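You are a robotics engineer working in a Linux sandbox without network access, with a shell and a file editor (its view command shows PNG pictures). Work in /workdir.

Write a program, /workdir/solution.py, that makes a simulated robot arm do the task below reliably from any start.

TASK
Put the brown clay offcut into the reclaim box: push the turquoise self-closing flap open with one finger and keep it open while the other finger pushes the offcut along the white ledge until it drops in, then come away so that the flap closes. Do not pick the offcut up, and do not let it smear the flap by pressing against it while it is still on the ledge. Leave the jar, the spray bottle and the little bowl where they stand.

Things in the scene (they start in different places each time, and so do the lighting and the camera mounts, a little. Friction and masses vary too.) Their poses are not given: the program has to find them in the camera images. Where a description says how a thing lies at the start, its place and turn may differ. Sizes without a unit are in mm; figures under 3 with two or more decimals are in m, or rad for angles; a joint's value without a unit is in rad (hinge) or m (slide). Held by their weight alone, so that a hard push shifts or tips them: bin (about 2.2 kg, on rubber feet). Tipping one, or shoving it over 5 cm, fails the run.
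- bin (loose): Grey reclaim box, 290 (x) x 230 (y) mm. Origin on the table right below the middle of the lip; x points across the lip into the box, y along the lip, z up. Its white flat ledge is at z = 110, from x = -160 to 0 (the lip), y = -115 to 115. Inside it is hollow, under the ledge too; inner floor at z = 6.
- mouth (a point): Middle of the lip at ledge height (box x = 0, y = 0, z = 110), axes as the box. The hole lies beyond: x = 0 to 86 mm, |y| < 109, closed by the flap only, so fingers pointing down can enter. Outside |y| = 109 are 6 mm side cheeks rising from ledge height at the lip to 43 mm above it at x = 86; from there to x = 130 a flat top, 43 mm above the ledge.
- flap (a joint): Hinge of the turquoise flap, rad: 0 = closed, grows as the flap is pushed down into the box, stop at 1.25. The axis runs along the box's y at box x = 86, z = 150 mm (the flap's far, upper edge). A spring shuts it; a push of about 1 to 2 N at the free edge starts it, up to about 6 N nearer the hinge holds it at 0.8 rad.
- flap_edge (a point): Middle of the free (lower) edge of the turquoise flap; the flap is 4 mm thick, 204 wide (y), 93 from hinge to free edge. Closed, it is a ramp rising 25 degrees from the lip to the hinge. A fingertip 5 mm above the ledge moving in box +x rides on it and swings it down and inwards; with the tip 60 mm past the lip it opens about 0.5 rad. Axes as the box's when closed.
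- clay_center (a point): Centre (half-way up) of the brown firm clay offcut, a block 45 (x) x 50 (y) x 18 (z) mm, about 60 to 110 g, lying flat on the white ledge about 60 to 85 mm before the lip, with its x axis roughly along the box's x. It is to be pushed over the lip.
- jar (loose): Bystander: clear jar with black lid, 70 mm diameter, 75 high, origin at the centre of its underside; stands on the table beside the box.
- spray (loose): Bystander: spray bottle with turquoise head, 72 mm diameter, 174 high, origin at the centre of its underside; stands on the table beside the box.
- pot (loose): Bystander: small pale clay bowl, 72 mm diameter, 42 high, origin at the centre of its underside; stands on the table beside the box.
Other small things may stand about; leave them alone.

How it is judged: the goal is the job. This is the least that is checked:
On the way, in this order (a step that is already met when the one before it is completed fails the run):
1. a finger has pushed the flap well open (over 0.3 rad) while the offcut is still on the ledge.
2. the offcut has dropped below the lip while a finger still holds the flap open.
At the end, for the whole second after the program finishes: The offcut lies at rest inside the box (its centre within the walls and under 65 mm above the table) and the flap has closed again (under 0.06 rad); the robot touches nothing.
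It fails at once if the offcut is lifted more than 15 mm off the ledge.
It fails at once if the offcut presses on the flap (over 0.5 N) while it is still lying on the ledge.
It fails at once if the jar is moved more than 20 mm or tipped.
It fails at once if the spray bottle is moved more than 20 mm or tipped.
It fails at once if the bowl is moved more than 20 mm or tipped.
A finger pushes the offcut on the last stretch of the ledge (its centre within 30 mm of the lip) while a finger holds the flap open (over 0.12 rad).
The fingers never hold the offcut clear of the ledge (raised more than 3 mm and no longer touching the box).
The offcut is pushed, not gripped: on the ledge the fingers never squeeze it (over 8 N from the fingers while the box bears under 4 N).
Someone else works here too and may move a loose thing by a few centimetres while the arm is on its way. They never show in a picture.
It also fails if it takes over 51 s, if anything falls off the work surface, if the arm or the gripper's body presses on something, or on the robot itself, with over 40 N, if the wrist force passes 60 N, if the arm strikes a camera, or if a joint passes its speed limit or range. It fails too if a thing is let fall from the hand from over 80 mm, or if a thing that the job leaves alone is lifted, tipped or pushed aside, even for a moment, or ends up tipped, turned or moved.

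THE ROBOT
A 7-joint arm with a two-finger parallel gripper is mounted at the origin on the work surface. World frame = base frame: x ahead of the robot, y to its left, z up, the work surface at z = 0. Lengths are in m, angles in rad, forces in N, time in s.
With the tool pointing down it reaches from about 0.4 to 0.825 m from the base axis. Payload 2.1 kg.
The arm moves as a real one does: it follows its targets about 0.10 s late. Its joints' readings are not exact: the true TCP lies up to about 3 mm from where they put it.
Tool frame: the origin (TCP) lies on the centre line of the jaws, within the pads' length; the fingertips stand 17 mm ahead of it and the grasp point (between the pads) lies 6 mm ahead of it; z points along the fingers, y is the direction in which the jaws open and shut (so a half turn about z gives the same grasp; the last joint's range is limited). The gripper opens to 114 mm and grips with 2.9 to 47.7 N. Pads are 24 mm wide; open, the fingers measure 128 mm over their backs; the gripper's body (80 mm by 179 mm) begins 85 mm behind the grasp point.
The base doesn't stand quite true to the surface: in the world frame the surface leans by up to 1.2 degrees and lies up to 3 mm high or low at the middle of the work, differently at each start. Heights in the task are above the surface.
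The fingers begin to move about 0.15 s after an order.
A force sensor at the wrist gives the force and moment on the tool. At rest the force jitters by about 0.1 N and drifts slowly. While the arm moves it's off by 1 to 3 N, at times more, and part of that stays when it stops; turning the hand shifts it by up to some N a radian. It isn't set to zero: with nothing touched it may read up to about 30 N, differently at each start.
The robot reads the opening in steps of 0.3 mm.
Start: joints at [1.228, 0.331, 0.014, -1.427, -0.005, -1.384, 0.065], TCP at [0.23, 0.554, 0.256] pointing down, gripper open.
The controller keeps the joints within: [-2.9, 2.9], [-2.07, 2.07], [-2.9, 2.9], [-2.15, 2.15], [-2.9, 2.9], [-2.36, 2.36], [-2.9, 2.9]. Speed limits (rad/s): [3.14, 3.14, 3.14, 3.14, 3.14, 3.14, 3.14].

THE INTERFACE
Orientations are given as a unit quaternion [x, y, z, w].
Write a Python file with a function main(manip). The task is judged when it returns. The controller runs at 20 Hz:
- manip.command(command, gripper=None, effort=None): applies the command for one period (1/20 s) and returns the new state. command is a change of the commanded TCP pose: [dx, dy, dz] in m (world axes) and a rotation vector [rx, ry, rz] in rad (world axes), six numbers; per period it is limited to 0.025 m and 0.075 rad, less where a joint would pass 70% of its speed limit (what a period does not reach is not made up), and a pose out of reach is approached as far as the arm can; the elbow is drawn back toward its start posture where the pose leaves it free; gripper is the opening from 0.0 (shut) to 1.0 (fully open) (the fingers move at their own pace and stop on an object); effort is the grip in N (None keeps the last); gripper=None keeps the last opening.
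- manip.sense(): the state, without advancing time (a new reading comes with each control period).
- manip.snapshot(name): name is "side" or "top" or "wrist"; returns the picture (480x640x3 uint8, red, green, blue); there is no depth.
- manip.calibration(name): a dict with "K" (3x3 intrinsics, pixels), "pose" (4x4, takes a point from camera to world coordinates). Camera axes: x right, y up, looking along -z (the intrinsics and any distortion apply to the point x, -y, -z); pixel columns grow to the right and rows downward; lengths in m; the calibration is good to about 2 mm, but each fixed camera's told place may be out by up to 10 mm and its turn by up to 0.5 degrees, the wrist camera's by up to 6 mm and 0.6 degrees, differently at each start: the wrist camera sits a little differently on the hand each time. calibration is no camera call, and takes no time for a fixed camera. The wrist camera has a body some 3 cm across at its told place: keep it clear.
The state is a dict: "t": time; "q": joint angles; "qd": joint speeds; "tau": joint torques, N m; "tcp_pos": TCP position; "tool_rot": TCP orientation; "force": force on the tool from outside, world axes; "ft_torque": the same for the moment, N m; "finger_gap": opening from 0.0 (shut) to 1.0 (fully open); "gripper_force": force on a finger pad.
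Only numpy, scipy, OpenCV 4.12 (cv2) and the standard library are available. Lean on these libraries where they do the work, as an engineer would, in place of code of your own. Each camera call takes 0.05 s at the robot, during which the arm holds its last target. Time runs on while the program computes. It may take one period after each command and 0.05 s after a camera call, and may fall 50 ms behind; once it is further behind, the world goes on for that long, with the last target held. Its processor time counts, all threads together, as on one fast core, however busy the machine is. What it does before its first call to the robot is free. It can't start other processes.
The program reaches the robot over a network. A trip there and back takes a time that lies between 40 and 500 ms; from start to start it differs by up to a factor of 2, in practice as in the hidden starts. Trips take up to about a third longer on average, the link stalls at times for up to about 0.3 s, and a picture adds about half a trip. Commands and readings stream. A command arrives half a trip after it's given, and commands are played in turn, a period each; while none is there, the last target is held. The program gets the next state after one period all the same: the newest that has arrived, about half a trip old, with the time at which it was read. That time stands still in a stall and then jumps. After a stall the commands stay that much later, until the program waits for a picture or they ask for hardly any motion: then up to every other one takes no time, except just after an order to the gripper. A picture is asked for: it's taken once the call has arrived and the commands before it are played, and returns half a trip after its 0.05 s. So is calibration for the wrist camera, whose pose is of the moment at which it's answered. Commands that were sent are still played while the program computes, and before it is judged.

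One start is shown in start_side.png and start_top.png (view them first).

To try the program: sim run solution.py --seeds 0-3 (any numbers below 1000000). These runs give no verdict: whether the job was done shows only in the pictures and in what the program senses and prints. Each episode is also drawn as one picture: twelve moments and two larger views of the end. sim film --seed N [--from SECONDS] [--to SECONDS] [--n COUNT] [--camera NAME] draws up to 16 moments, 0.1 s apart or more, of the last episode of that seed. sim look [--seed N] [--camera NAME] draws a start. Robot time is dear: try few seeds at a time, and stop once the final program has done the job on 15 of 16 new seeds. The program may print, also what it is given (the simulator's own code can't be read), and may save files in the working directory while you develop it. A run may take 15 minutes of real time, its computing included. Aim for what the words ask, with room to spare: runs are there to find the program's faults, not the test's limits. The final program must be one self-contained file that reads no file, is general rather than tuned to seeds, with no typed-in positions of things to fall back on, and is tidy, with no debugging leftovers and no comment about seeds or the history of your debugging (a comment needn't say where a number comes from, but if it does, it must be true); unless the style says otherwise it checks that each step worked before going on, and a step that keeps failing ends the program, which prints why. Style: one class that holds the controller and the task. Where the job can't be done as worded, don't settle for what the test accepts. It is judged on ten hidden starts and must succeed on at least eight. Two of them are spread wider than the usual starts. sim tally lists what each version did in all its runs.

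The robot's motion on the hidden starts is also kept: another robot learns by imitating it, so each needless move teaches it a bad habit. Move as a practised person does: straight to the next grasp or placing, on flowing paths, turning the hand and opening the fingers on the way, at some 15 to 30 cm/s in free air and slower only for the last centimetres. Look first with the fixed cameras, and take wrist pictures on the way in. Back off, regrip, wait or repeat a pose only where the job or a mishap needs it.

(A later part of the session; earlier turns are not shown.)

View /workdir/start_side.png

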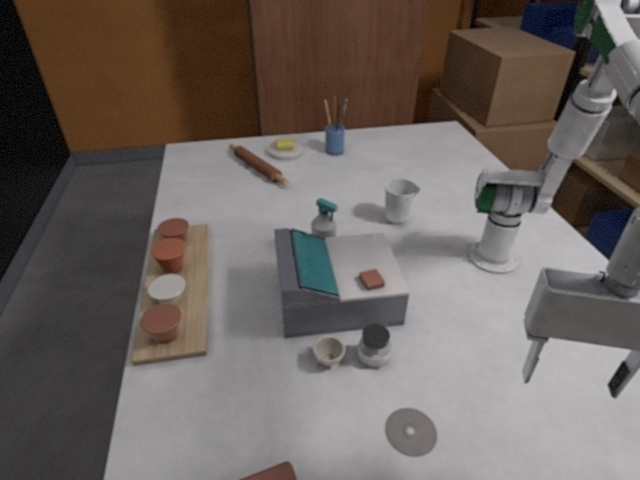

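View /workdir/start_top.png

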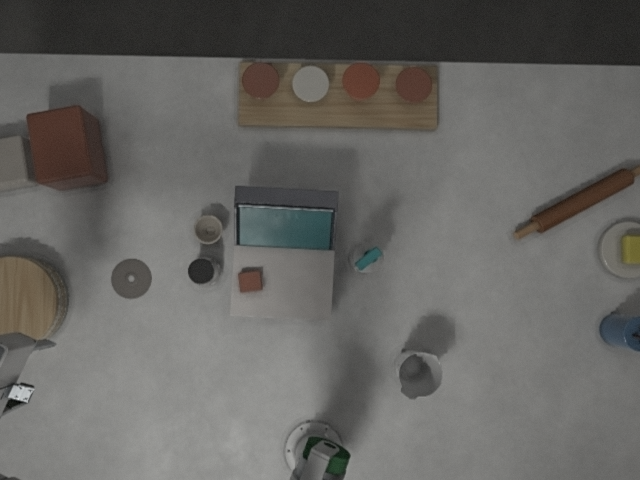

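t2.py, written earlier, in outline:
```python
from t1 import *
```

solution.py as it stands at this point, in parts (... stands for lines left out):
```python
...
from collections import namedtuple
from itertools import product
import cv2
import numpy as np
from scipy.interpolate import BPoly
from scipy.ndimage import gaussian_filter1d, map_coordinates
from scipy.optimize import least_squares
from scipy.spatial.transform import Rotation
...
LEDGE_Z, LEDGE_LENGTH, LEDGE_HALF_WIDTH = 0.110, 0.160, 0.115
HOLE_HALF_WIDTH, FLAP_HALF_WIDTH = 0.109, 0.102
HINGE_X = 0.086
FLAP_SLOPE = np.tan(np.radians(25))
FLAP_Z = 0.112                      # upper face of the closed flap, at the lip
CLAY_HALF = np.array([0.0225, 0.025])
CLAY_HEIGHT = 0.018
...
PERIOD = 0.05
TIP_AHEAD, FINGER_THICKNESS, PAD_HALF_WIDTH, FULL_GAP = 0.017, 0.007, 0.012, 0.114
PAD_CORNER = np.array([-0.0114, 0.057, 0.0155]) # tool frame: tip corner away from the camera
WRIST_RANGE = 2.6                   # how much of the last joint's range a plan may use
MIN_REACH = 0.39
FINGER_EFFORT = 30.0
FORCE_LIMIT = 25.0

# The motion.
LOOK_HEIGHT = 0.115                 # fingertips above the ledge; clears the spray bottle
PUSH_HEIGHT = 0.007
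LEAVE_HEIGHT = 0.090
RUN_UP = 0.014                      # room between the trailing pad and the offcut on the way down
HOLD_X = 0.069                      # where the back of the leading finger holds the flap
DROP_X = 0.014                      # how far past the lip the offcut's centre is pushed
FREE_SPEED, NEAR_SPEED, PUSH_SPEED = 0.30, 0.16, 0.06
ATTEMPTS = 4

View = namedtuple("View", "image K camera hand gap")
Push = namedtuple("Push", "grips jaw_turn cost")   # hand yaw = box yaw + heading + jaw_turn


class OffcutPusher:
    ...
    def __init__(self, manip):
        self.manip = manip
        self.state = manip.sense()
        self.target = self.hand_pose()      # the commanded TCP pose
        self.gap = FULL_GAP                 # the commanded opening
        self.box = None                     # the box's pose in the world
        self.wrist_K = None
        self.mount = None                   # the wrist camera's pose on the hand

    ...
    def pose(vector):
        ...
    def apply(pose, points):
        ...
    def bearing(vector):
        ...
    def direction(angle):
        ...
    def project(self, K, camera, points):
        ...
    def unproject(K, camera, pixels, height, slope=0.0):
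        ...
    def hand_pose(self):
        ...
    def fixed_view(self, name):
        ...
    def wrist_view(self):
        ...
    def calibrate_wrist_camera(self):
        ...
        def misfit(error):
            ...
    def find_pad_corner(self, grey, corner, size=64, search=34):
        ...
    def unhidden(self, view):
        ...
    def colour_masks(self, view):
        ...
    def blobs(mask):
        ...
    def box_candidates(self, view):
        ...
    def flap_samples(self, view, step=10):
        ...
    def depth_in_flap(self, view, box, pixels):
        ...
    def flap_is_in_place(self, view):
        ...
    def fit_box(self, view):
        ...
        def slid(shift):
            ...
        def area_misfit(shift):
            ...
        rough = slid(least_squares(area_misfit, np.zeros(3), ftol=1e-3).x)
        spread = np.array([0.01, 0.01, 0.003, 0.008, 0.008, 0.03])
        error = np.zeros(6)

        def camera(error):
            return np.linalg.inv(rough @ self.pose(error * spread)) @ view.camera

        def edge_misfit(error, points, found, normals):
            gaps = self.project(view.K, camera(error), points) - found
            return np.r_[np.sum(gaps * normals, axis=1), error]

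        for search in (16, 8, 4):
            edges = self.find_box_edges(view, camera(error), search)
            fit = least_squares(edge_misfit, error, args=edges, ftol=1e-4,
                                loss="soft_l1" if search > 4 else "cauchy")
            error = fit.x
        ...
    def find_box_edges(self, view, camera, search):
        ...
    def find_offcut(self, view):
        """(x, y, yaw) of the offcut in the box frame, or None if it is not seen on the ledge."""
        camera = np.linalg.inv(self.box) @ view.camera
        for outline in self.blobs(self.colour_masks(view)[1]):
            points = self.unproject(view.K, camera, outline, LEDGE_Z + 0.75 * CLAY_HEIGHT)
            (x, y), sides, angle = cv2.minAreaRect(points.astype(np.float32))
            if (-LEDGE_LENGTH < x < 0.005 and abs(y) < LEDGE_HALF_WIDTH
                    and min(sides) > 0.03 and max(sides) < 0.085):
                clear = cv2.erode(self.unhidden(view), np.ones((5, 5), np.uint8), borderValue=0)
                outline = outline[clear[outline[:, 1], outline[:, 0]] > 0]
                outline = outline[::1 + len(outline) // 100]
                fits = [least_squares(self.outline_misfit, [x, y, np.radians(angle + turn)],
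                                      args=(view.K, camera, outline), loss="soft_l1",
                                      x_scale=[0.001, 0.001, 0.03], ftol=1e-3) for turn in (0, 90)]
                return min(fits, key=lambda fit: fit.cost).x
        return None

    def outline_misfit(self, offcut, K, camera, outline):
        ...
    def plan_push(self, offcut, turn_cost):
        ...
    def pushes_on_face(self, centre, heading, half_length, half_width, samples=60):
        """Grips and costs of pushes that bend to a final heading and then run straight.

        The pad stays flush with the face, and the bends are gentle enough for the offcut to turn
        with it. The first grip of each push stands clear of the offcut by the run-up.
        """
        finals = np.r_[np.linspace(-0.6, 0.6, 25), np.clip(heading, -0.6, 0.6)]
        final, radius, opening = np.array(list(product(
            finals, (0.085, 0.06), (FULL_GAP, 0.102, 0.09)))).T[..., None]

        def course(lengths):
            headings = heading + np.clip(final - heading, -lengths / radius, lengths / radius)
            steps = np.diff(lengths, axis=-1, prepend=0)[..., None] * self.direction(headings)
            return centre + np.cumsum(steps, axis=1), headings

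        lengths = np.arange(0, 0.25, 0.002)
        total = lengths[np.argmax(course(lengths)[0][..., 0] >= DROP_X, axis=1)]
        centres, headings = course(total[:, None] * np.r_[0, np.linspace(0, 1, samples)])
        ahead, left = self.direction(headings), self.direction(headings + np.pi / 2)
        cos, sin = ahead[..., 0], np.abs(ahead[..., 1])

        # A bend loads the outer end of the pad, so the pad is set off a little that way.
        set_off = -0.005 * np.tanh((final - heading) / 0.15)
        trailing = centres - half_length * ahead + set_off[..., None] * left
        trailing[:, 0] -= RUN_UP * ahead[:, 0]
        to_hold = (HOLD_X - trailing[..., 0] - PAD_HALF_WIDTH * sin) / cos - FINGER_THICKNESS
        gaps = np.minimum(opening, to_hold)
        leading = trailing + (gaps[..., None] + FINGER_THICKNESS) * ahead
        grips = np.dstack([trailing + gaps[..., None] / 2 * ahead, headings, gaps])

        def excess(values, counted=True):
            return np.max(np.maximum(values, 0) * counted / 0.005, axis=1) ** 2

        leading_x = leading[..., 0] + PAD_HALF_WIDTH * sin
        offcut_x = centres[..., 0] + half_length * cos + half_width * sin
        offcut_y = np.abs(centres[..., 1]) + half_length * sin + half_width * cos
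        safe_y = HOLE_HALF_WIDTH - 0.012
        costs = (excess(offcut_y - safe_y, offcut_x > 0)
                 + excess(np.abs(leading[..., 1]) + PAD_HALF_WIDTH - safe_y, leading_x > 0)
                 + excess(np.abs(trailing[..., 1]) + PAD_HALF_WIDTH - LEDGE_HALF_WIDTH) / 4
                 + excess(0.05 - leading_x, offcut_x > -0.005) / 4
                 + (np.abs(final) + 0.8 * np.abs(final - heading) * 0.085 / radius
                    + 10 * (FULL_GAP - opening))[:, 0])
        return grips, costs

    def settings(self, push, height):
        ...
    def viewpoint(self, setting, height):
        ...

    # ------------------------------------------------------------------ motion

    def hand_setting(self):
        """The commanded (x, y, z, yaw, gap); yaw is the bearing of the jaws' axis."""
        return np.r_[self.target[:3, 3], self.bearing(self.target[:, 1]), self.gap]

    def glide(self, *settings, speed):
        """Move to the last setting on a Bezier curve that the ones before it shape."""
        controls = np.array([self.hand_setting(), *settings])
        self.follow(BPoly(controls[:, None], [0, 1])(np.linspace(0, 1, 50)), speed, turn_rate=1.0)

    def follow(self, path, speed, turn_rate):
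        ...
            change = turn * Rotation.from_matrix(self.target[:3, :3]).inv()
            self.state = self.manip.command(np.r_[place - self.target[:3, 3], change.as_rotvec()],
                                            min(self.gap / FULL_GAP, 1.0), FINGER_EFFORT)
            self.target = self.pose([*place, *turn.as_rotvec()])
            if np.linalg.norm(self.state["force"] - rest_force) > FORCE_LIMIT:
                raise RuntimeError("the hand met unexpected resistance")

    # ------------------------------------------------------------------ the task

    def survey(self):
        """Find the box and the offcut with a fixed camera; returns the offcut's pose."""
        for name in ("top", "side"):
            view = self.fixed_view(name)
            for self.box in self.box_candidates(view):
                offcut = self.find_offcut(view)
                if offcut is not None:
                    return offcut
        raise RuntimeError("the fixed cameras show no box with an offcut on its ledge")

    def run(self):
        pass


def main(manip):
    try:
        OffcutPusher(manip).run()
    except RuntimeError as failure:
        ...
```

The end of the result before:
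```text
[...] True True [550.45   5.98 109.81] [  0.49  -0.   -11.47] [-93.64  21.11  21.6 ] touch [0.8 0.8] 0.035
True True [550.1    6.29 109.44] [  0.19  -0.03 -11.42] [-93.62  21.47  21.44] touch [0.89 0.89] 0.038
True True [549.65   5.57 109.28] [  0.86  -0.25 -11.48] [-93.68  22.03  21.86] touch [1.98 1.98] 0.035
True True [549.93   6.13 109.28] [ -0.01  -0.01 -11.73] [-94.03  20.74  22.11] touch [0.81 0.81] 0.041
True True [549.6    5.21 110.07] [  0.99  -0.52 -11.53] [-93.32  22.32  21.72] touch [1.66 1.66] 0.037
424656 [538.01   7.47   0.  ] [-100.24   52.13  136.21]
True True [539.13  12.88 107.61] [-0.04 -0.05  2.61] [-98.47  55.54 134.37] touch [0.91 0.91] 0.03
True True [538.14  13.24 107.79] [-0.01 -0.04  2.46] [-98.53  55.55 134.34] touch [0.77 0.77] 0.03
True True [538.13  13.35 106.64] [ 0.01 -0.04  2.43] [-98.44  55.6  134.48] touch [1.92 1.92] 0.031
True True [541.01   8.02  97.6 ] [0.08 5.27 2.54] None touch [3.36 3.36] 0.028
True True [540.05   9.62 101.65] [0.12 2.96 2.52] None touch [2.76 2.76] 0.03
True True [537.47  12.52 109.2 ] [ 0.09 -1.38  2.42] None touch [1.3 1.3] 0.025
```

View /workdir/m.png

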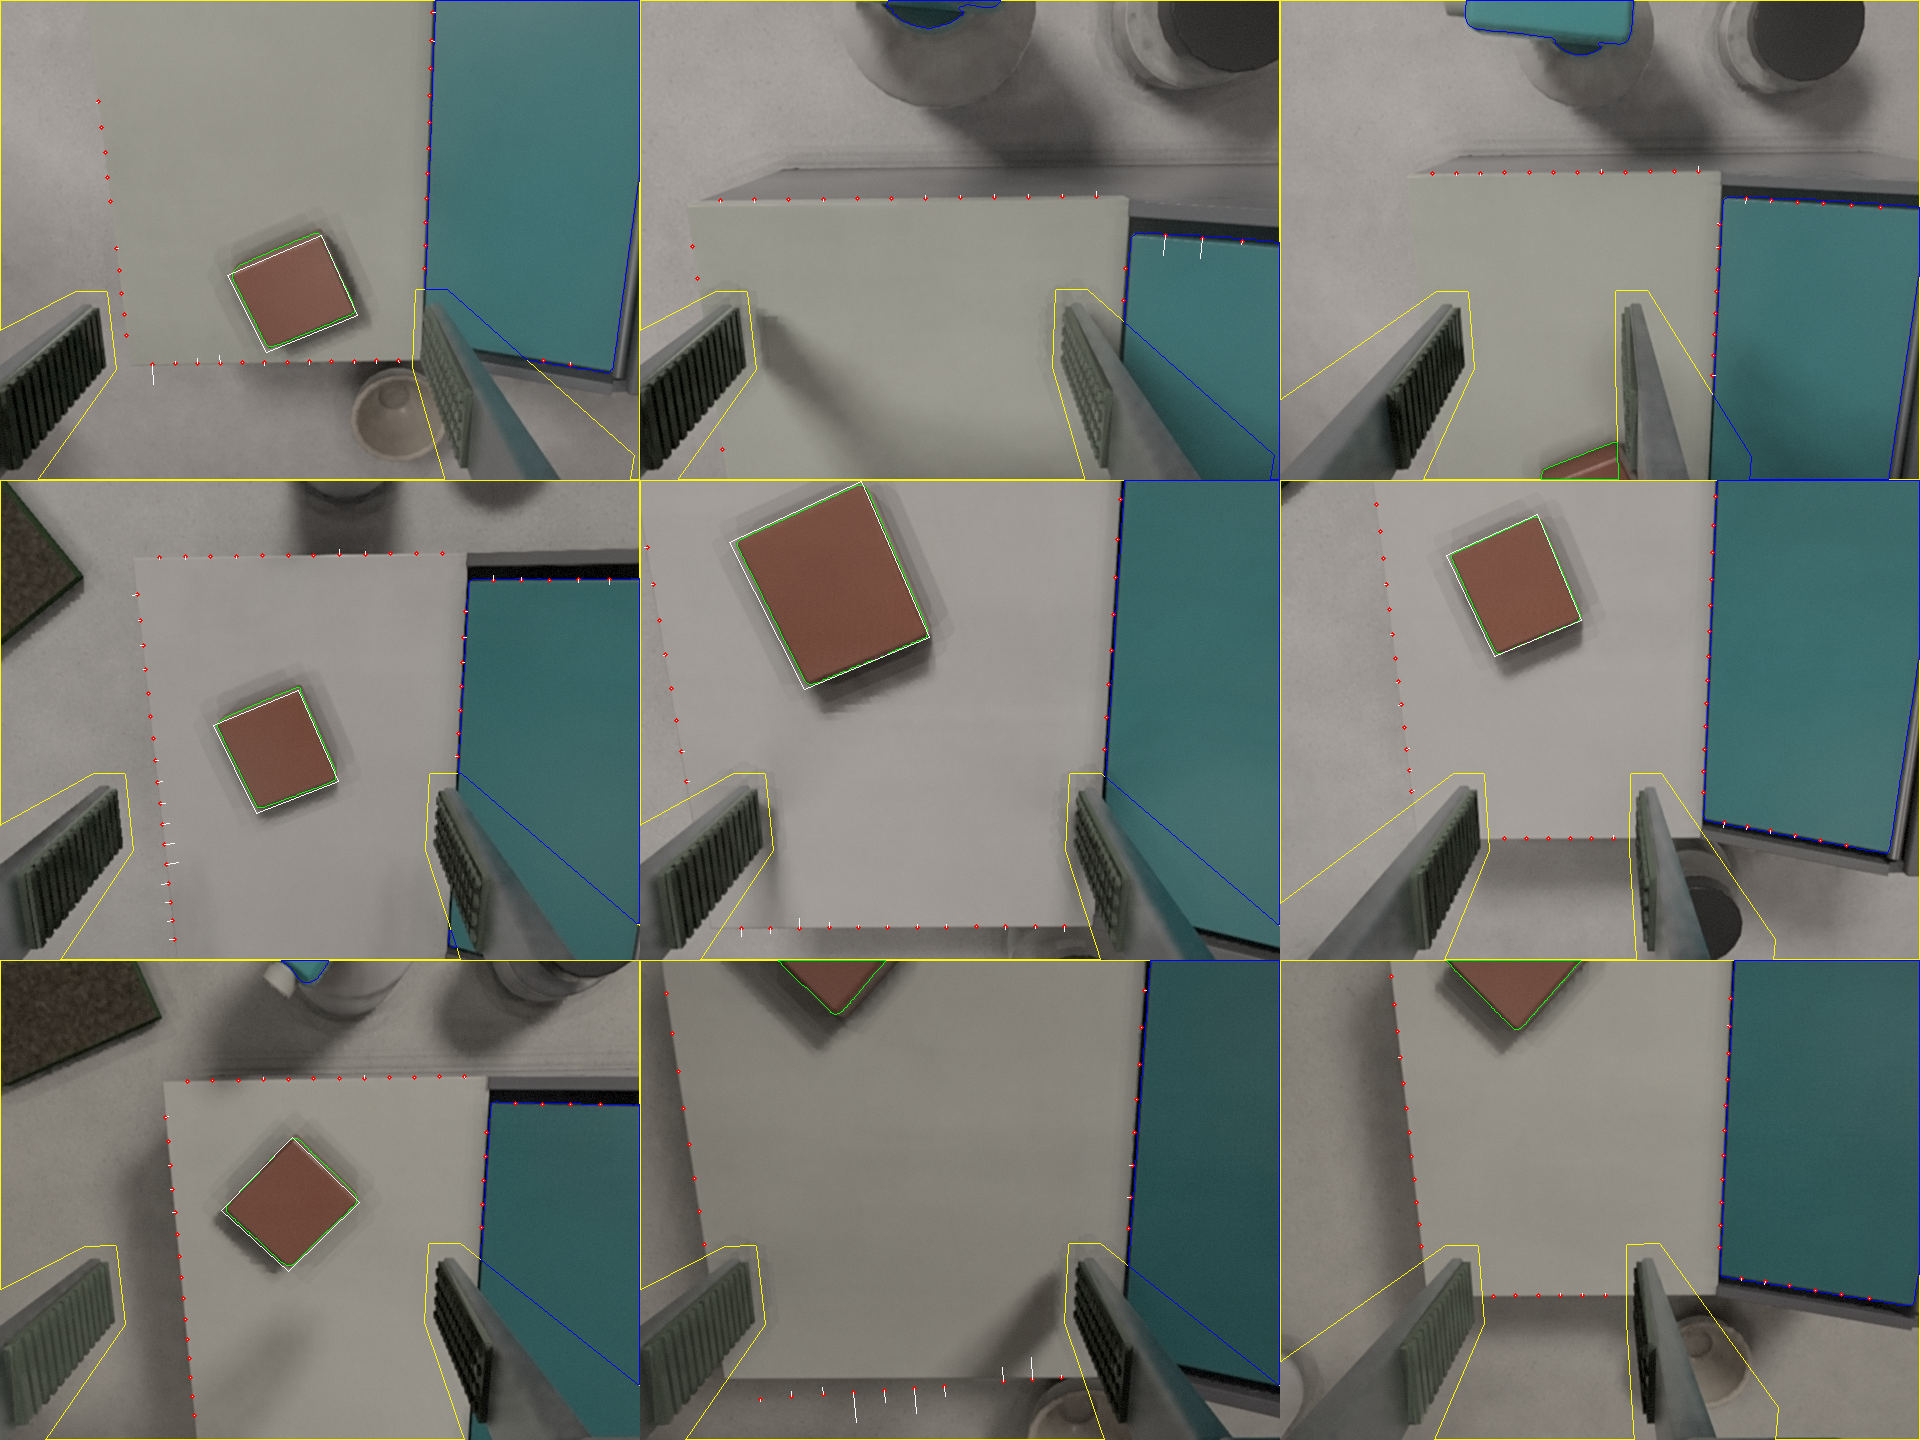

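```bash
cd /workdir; python3 - <<'E'
s=open('solution.py').read()
def rep(a,b):
    global s
    assert s.count(a)==1,a
    s=s.replace(a,b)
rep("PUSH_HEIGHT = 0.007","PUSH_HEIGHT = 0.008")
rep("FREE_SPEED, NEAR_SPEED, PUSH_SPEED = 0.30, 0.16, 0.06\n","FREE_SPEED, NEAR_SPEED, PUSH_SPEED = 0.29, 0.09, 0.06\nFREE_TURN_RATE, PUSH_TURN_RATE = 1.0, 0.6\n")
rep('''        def edge_misfit(error, points, found, normals):
            gaps = self.project(view.K, camera(error), points) - found
            return np.r_[np.sum(gaps * normals, axis=1), error]
''','''        def edge_misfit(error, tolerance, points, found, normals):
            misses = np.sum((self.project(view.K, camera(error), points) - found) * normals, axis=1)
            # A Cauchy loss for the edges alone: the prior on the pose has to stay firm.
            losses = tolerance * np.sqrt(np.log1p((misses / tolerance) ** 2))
            return np.r_[np.copysign(losses, misses), error]
''')
rep('''error, args=edges, ftol=1e-4,
                                loss="soft_l1" if search > 4 else "cauchy")''','''error, args=(search / 4, *edges), ftol=1e-4)''')
rep('''(-LEDGE_LENGTH < x < 0.005 and abs(y) < LEDGE_HALF_WIDTH
                    and min(sides) > 0.03 and max(sides) < 0.085):''','''(-LEDGE_LENGTH < x < 0.025 and abs(y) < LEDGE_HALF_WIDTH
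                    and min(sides) > smallest and max(sides) < 0.085):''')
rep('''            if (-LEDGE_LENGTH < x''','''            # Past the lip, a blob that looks too small is the offcut down inside the box.
            smallest = 0.025 if x < 0 else 0.041
            if (-LEDGE_LENGTH < x''')
rep('''        total = lengths[np.argmax(course(lengths)[0][..., 0] >= DROP_X, axis=1)]
''','''        dropped = course(lengths)[0][..., 0] >= max(DROP_X, centre[0] + 0.008)
        total = lengths[dropped.argmax(axis=1)]
''')
rep("10 * (FULL_GAP - opening)","10 * np.abs(self.gap - opening)")
rep("        self.gap = FULL_GAP                 # the commanded opening\n","""        self.gap = FULL_GAP                 # the commanded opening
        self.arrival = np.zeros(3)          # the direction in which the last move ended
        self.rest_force = self.state["force"]
""")
i=s.index("    def glide(");j=s.index("    # ------------------------------------------------------------------ the task")
s=s[:i]+'''    def glide(self, *settings, speeds=(FREE_SPEED, FREE_SPEED), guarded=False):
        """Move to the last setting on a Bezier curve that the ones before it shape."""
        controls = np.array([self.hand_setting(), *settings])
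        path = BPoly(controls[:, None], [0, 1])(np.linspace(0, 1, 50))
        return self.follow(path, np.linspace(*speeds, len(path) - 1), FREE_TURN_RATE, guarded)

    def follow(self, path, speed, turn_rate, guarded):
        """Run through rows of settings, easing in and out. False if resistance stopped the hand."""
        steps = np.diff(path, axis=0)
        lengths = np.linalg.norm(steps[:, :3], axis=1)
        durations = np.abs([lengths / speed, steps[:, 3] / turn_rate, steps[:, 4] / PUSH_SPEED])
        times = np.r_[0, np.cumsum(durations.max(axis=0))]
        ease = 3 + round(12 * np.max(speed))
        clock = PERIOD * np.arange(1 - ease, np.ceil(times[-1] / PERIOD) + ease + 1)
        rows = np.column_stack([np.interp(clock, times, column) for column in path.T])
        rows = gaussian_filter1d(rows, ease / 2, axis=0, mode="nearest", radius=ease)
        rows[:-1, 4] = rows[1:, 4]      # the fingers answer a period later than the arm
        self.arrival = steps[-1, :3] / max(lengths[-1], 1e-9)
        for row in rows:
            self.command(row)
            if guarded and np.linalg.norm(self.state["force"] - self.rest_force) > FORCE_LIMIT:
                return False
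        return True

    def command(self, setting):
        place, yaw, self.gap = setting[:3], setting[3], min(setting[4], FULL_GAP)
        turn = Rotation.from_euler("xz", [np.pi, yaw + np.pi / 2])
        change = turn * Rotation.from_matrix(self.target[:3, :3]).inv()
        self.state = self.manip.command(np.r_[place - self.target[:3, 3], change.as_rotvec()],
                                        self.gap / FULL_GAP, FINGER_EFFORT)
        self.target = self.pose([*place, *turn.as_rotvec()])

    def look(self):
        """A wrist view. Commands are relative, so the halt also serves to true up the target.

        Along the line of arrival the arm is still settling, and the target is left as it is.
        """
        view = self.wrist_view()
        offset = self.state["tcp_pos"] - self.target[:3, 3]
        self.target[:3, 3] += offset - (offset @ self.arrival) * self.arrival
        self.rest_force = self.state["force"]
        return view

'''+s[j:]
rep('''    def run(self):
        pass
''','''    def inspect(self, offcut):
        """Go above the offcut and measure it and the box afresh; None if either is not seen."""
        start = self.settings(self.plan_push(offcut, turn_cost=0.2), PUSH_HEIGHT)[0]
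        self.glide(self.viewpoint(start, LOOK_HEIGHT))
        view = self.look()
        return self.find_offcut(view) if self.fit_box(view) else None

    def straddle(self, offcut):
        """Lower the jaws astride the offcut. Its pose from close up; None if things have moved."""
        push = self.plan_push(offcut, turn_cost=1.0)
        way_down = [self.settings(push, height)[0] for height in (0.095, 0.055, PUSH_HEIGHT)]
        if not self.glide(*way_down, speeds=(FREE_SPEED, NEAR_SPEED), guarded=True):
            return None
        view = self.look()
        seen = self.find_offcut(view)
        if seen is None or not self.flap_is_in_place(view):
            return None
        shift, turn = np.linalg.norm(seen[:2] - offcut[:2]), seen[2] - offcut[2]
        return seen if shift < 0.01 and abs(np.sin(2 * turn)) < 0.35 else None

    def push_in(self, offcut):
        """Open the flap and push the offcut over the lip; push again if it is left hanging there."""
        for again in (False, True):
            path = self.settings(self.plan_push(offcut, turn_cost=50.0), PUSH_HEIGHT)
            if again:
                self.get_behind(path[0])
            path[0] = self.hand_setting()
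            if not self.follow(path, PUSH_SPEED, PUSH_TURN_RATE, guarded=True):
                print("The push met resistance.")
                return
            offcut = self.find_offcut(self.look())
            if offcut is None or offcut[0] < -np.linalg.norm(CLAY_HALF):
                return

    def get_behind(self, start):
        """Draw the trailing finger straight back, then across to the start of a new push."""
        back = self.hand_setting()
        axis = self.target[:3, 1]
        back[:3] += axis * (axis @ (start[:3] - back[:3]))
        back[4] = start[4]
        self.glide(back, back, start, speeds=(NEAR_SPEED, NEAR_SPEED), guarded=True)

    def come_away(self, height):
        """Rise and draw back over the ledge; the flap follows the leading finger shut."""
        now = self.hand_setting()
        above = self.viewpoint(now, height)
        now[2] = (now[2] + above[2]) / 2
        self.glide(now, above, speeds=(NEAR_SPEED, FREE_SPEED))

    def leftover(self):
        """The offcut's pose if it is still on the ledge; None if it is gone and the flap is shut."""
        for _ in range(ATTEMPTS):
            view = self.look()
            offcut = self.find_offcut(view)
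            if offcut is not None or self.flap_is_in_place(view):
                return offcut
        raise RuntimeError("the offcut has left the ledge, but the flap is not seen to close")

    def run(self):
        self.calibrate_wrist_camera()
        offcut = self.survey()
        for _ in range(ATTEMPTS):
            offcut = self.inspect(offcut)
            if offcut is None:
                print("The wrist camera did not find the box and the offcut.")
                offcut = self.survey()
                continue
            between_jaws = self.straddle(offcut)
            if between_jaws is None:
                print("The offcut or the box was not where it had been seen.")
                self.come_away(LOOK_HEIGHT)
                continue
            self.push_in(between_jaws)
            self.come_away(LEAVE_HEIGHT)
            offcut = self.leftover()
            if offcut is None:
                print("Done: the offcut has gone over the lip and the flap is shut.")
                return
            print("The offcut is still on the ledge.")
        raise RuntimeError(f"the offcut is not in the box after {ATTEMPTS} attempts")
''')
open('solution.py','w').write(s)
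E
cat > devtail.py <<'E'

import pickle
class Dev(OffcutPusher):
    def __init__(s,m):
        super().__init__(m); s.views=[]; s.log=[]; s.fixed=[]
    def fixed_view(s,n):
        v=super().fixed_view(n); s.fixed.append(tuple(v)); return v
    def look(s):
        t=s.target[:3,3].copy(); v=super().look(); s.views.append([tuple(v),s.box,None,s.box]); print('look t=%.2f'%s.state['t'],(s.state['tcp_pos']-t)*1e3); return v
    def find_offcut(s,v):
        o=super().find_offcut(v)
        if v.hand is not None: s.views[-1][1:3]=s.box,o
        print('   box',s.box[:3,3]*1e3,Rotation.from_matrix(s.box[:3,:3]).as_euler('xyz',degrees=True),'clay',None if o is None else np.r_[o[:2]*1e3,(np.degrees(o[2])+45)%90-45]); return o
    def plan_push(s,o,turn_cost):
        p=super().plan_push(o,turn_cost); print('   plan',np.degrees(p.grips[[0,-1],2]),p.grips[[0,-1],3]*1e3,round(p.jaw_turn),round(p.cost,2)); return p
    def command(s,r):
        super().command(r); s.log.append((r.copy(),s.state,len(s.views)))
def main(m):
    np.set_printoptions(precision=1,suppress=True,linewidth=200)
    p=Dev(m)
    try: p.run()
    except RuntimeError as e: print('Stopped',e)
    n='data/r_%d.pkl'%(p.fixed[0][2][0,3]*1e6); print(n)
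    pickle.dump(dict(views=p.views,log=p.log,fixed=p.fixed,mount=p.mount),open(n,'wb'))
E
cat > show.py <<'E'
import sys,re
from t2 import *
txt=open(sys.argv[1]).read();rows=[]
for seed,f in re.findall(r'seed (\d+): .*?(data/r_\d+.pkl)',txt,re.S):
    d=pickle.load(open(f,'rb'));p=OffcutPusher.__new__(OffcutPusher);p.mount=d['mount'];row=[]
    for v,p.box,o,_ in d['views']: row.append(cv2.resize(draw(p,View(*v),o),(480,360),interpolation=cv2.INTER_AREA))
    cv2.putText(row[0],seed,(5,25),0,.8,(255,255,255),2)
    row+=[row[0]*0]*(-len(row)%4); rows+=[np.hstack(row[i:i+4]) for i in range(0,len(row),4)]
    L=[l for l in d['log'] if l[2] in(2,3)];f0=L[0][1]['force'];X=[]
    for r,s,k in L:
        p.state=s;H=np.linalg.inv(p.box)@p.hand_pose();g=s['finger_gap']*.114
        c=p.apply(H,[[x,y*(g/2+.007),.017] for x in(-.012,.012) for y in(-1,1)])*1e3
        X.append([s['t'],c[:,0].min()+7,c[:,0].max(),c[:,2].min(),g*1e3,*((s['force']-f0)@p.box[:3,:3]),s['gripper_force']])
    X=np.array(X);Q=np.array([l[1]['q'] for l in d['log']]);print(seed,'lead max %.1f zmin %.1f Fmax %.1f grip %.1f'%(X[:,2].max(),X[:,3].min(),np.linalg.norm(X[:,5:8],axis=1).max(),X[:,8].max()),np.abs(Q).max(0))
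    if len(sys.argv)>2 and seed==sys.argv[2]: print(X[::2])
for i in range(0,len(rows),5): cv2.imwrite(f'm{i//5}.png',np.vstack(rows[i:i+5])[...,::-1])
E
python3 t2.py | cut -c1-120; cat solution.py devtail.py > dev.py; sim run dev.py --seeds 1-3 | tee o.txt; python3 show.py o.txt 1
```

View /workdir/m0.png

```text
443520 [512.96  22.31   0.  ] [-68.38 -68.59 112.26]
True True [521.58   9.67 111.86] [-0.04  0.01 13.49] [-68.01 -69.75 112.68] touch [1.77 1.77] 0.033
True True [519.97   9.94 112.05] [-0.03  0.04 13.32] [-68.09 -69.79 112.85] touch [1.53 1.53] 0.032
True True [519.61  10.33 110.88] [-0.04  0.14 13.41] [-68.19 -69.56 112.68] touch [2.57 2.57] 0.032
True True [519.97  11.59 111.67] [ 0.14 -0.04 13.34] None touch [1.83 1.83] 0.024
True True [519.85  11.78 112.23] [ 0.19 -0.05 13.37] None touch [1.22 1.22] 0.027
True True [520.44  10.58 110.51] [ 0.03 -0.01 13.18] None touch [3.08 3.08] 0.029
432935 [558.71   6.71   0.  ] [-93.9   20.2   22.77]
True True [551.47   5.93 109.82] [  0.23  -0.02 -11.38] [-93.61  21.09  21.55] touch [0.54 0.54] 0.027
True True [550.43   5.97 109.98] [  0.34  -0.   -11.48] [-93.6   21.16  21.49] touch [0.47 0.47] 0.031
True True [550.11   6.28 109.46] [  0.17  -0.03 -11.41] [-93.62  21.48  21.44] touch [0.86 0.86] 0.031
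True True [549.8    6.16 109.29] [  0.47  -0.24 -11.46] [-93.7   21.37  21.89] touch [1.58 1.58] 0.03
True True [549.93   6.15 109.28] [ -0.01  -0.01 -11.73] [-94.02  20.72  22.11] touch [0.81 0.81] 0.032
True True [549.62   5.38 110.  ] [  0.67  -0.48 -11.55] [-93.33  22.03  21.77] touch [1.36 1.36] 0.029
424656 [538.01   7.47   0.  ] [-100.24   52.13  136.21]
True True [539.13  12.88 107.69] [-0.06 -0.08  2.61] [-98.47  55.53 134.37] touch [0.86 0.86] 0.025
True True [538.13  13.24 107.81] [-0.01 -0.07  2.46] [-98.51  55.54 134.34] touch [0.77 0.77] 0.024
True True [538.14  13.38 106.81] [-0.04 -0.09  2.46] [-98.42  55.62 134.46] touch [1.77 1.77] 0.026
True True [538.49   5.3  106.09] [ 0.06 -0.06  2.53] None touch [2.56 2.56] 0.027
True True [537.93  12.71 107.67] [ 0.04 -0.63  2.3 ] None touch [1.76 1.76] 0.035
True True [537.81  11.94 107.91] [ 0.26 -0.64  2.27] [-99.37  57.51 134.88] touch [1.78 1.78] 0.033
seed 1: ran (9.87 s, 0.05 s of it while the program computed)
  peaks (forces smoothed over 0.04 s; joint_speed as a share of its limit): {'wrist_N': 7.08, 'joint_speed': 0.38}
  printed:
       box [512.7  21.9   0. ] [ 0.   0.  12.9] clay [-68.  -68.3  23.3]
       plan [23.3  0. ] [114.   71.9] 0 0.53
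    look t=3.38 [ 1.  -3.3  3. ]
       box [519.2  10.3   1.4] [ 0.1  0.2 13.4] clay [-67.7 -69.3  23.2]
       plan [23.2  0. ] [114.   71.6] 0 0.33
    look t=4.91 [ 3.8 -2.6 -0.7]
       box [519.2  10.3   1.4] [ 0.1  0.2 13.4] clay [-68.  -69.   22.5]
       plan [22.5  0. ] [114.   71.9] 0 0.86
    look t=7.22 [-6.1  3.5 -2.5]
       box [519.2  10.3   1.4] [ 0.1  0.2 13.4] clay None
    look t=8.54 [ 2.1 -4.7  3.1]
       box [519.2  10.3   1.4] [ 0.1  0.2 13.4] clay None
    Done: the offcut has gone over the lip and the flap is shut.
    data/r_443520.pkl
seed 2: ran (10.03 s, 0.05 s of it while the program computed)
  peaks (forces smoothed over 0.04 s; joint_speed as a share of its limit): {'wrist_N': 7.09, 'joint_speed': 0.3}
  printed:
       box [558.8   6.9   0. ] [  0.    0.  -11.7] clay [-94.1  20.1  21.6]
       plan [21.6  0. ] [114.   69.3] 0 0.41
    look t=3.20 [ 0.9 -2.6  0.7]
       box [551.4   8.   -0.7] [  0.5  -0.2 -11.4] clay [-93.4  21.   22.1]
       plan [22.1  0. ] [114.   68.6] 0 0.32
    look t=4.70 [ 1.9 -1.6 -0.6]
       box [551.4   8.   -0.7] [  0.5  -0.2 -11.4] clay [-93.8  20.2  21.1]
       plan [21.1  0. ] [114.  69.] 0 1.09
    look t=7.41 [-4.1 -0.7 -3.2]
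       box [551.4   8.   -0.7] [  0.5  -0.2 -11.4] clay None
    look t=8.70 [0.7 2.2 3.1]
       box [551.4   8.   -0.7] [  0.5  -0.2 -11.4] clay None
    Done: the offcut has gone over the lip and the flap is shut.
    data/r_432935.pkl
seed 3: ran (10.32 s, 0.05 s of it while the program computed)
  peaks (forces smoothed over 0.04 s; joint_speed as a share of its limit): {'wrist_N': 5.84, 'joint_speed': 0.21}
  printed:
       box [537.5   6.7   0. ] [0.  0.  2.3] clay [-98.8  54.6 -44.7]
       plan [-44.7   0. ] [114.   69.5] 0 0.69
    look t=3.10 [ 0.9 -2.   0.6]
       box [539.6  13.8  -1.1] [-0.  -1.2  2.5] clay [-98.2  55.7  44.6]
       plan [-45.4   0. ] [114.   69.2] 0 0.64
    look t=4.67 [ 1.7 -2.2 -0.2]
       box [539.6  13.8  -1.1] [-0.  -1.2  2.5] clay [-98.   55.6  44.1]
       plan [-45.9   0. ] [114.   69.2] 0 1.09
    look t=7.68 [-5.9 -6.2 -2.4]
       box [539.6  13.8  -1.1] [-0.  -1.2  2.5] clay None
    look t=8.99 [-0.5  7.2  2.4]
       box [539.6  13.8  -1.1] [-0.  -1.2  2.5] clay None
    Done: the offcut has gone over the lip and the flap is shut.
    data/r_424656.pkl
seed 1 drawn, picture: /workdir/pics/film_9_1.png
seed 2 drawn, picture: /workdir/pics/film_9_2.png
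seed 3 drawn, picture: /workdir/pics/film_9_3.png
3 run
1 lead max 64.4 zmin 114.3 Fmax 8.4 grip 2.5 [1.23 0.36 0.42 1.84 0.09 1.38 2.33]
[[   4.96 -106.45   13.71  116.72  114.      0.      0.      0.      0.  ]
 [   5.06 -106.48   13.68  116.64  114.      0.14    0.2     0.32    0.  ]
 [   5.16 -106.42   13.76  116.28  114.      0.21   -0.21    0.28    0.1 ]
 [   5.25 -106.19   14.17  116.32  114.     -0.94    0.22   -0.08    0.54]
 [   5.36 -105.47   15.    116.37  114.     -1.5    -0.96    0.66    0.71]
 [   5.45 -102.22   18.6   117.02  114.     -1.54   -0.76    0.28    0.76]
 [   5.56  -96.73   24.84  116.97  114.     -1.18   -0.51    1.02    0.98]
 [   5.66  -92.01   30.4   116.86  114.     -2.15    0.22    0.62    1.15]
 [   5.76  -86.75   36.28  116.8   114.     -3.51    1.03    0.57    1.31]
 [   5.85  -81.65   41.58  116.65  114.     -3.58    0.84    0.72    1.45]
 [   5.95  -76.21   46.82  116.56  114.     -5.15    1.22    0.4     1.67]
 [   6.06  -70.3    52.1   116.37  114.     -4.54   -0.04    1.96    1.92]
 [   6.15  -65.4    56.11  116.13  113.71   -5.32    1.03    0.34    2.14]
 [   6.25  -60.59   59.93  115.49  113.14   -6.42    1.14    0.48    2.31]
 [   6.36  -55.3    62.17  114.76  110.27   -7.34    0.63   -1.14    2.45]
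 [   6.46  -49.89   62.96  114.45  105.67   -7.24    0.23   -1.41    2.47]
 [   6.55  -44.52   63.15  114.38  100.51   -7.08    0.88   -0.53    2.52]
 [   6.66  -38.08   63.27  114.35   94.19   -7.5    -0.09   -1.08    2.46]
 [   6.76  -32.04   63.27  114.35   88.16   -6.96   -0.08   -0.74    2.42]
 [   6.86  -26.11   63.17  114.4    82.13   -6.6     1.03   -1.18    2.43]
 [   6.96  -21.06   63.05  114.52   76.96   -7.33    0.9    -0.61    2.48]
 [   7.06  -17.81   62.86  114.66   73.51   -6.32   -0.13   -1.33    2.35]
 [   7.33  -14.91   64.02  115.29   71.79   -6.62    0.05    0.23    2.43]
 [   7.42  -14.65   64.28  115.12   71.79   -6.23    0.05   -0.04    2.41]
 [   7.52  -14.56   64.37  115.02   71.79   -6.04    0.14    0.45    2.39]
 [   7.62  -15.63   63.29  115.94   71.79   -6.7     0.01   -1.39    2.26]
 [   7.72  -17.2    61.69  120.09   71.79   -5.87   -0.99   -0.79    2.11]
 [   7.83  -18.2    60.63  129.48   71.79   -5.79    0.96    1.52    1.66]
 [   7.92  -16.18   62.63  143.61   71.79   -1.05   -2.85    0.8     0.  ]
 [   8.03  -20.3    58.52  160.58   71.79   -0.47    0.4     0.47    0.  ]
 [   8.12  -29.62   49.24  176.58   71.79   -0.11   -1.31   -0.06    0.  ]
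 [   8.22  -36.69   42.12  189.38   71.79   -0.88   -1.25   -0.48    0.  ]
 [   8.32  -41.82   36.98  197.56   71.79   -1.11   -1.27   -0.12    0.  ]]
2 lead max 65.3 zmin 113.7 Fmax 7.6 grip 2.6 [1.23 0.4  0.31 1.86 0.07 1.38 1.62]
3 lead max 62.4 zmin 113.0 Fmax 7.0 grip 2.4 [1.23 0.35 0.39 1.93 0.05 1.38 1.49]
```

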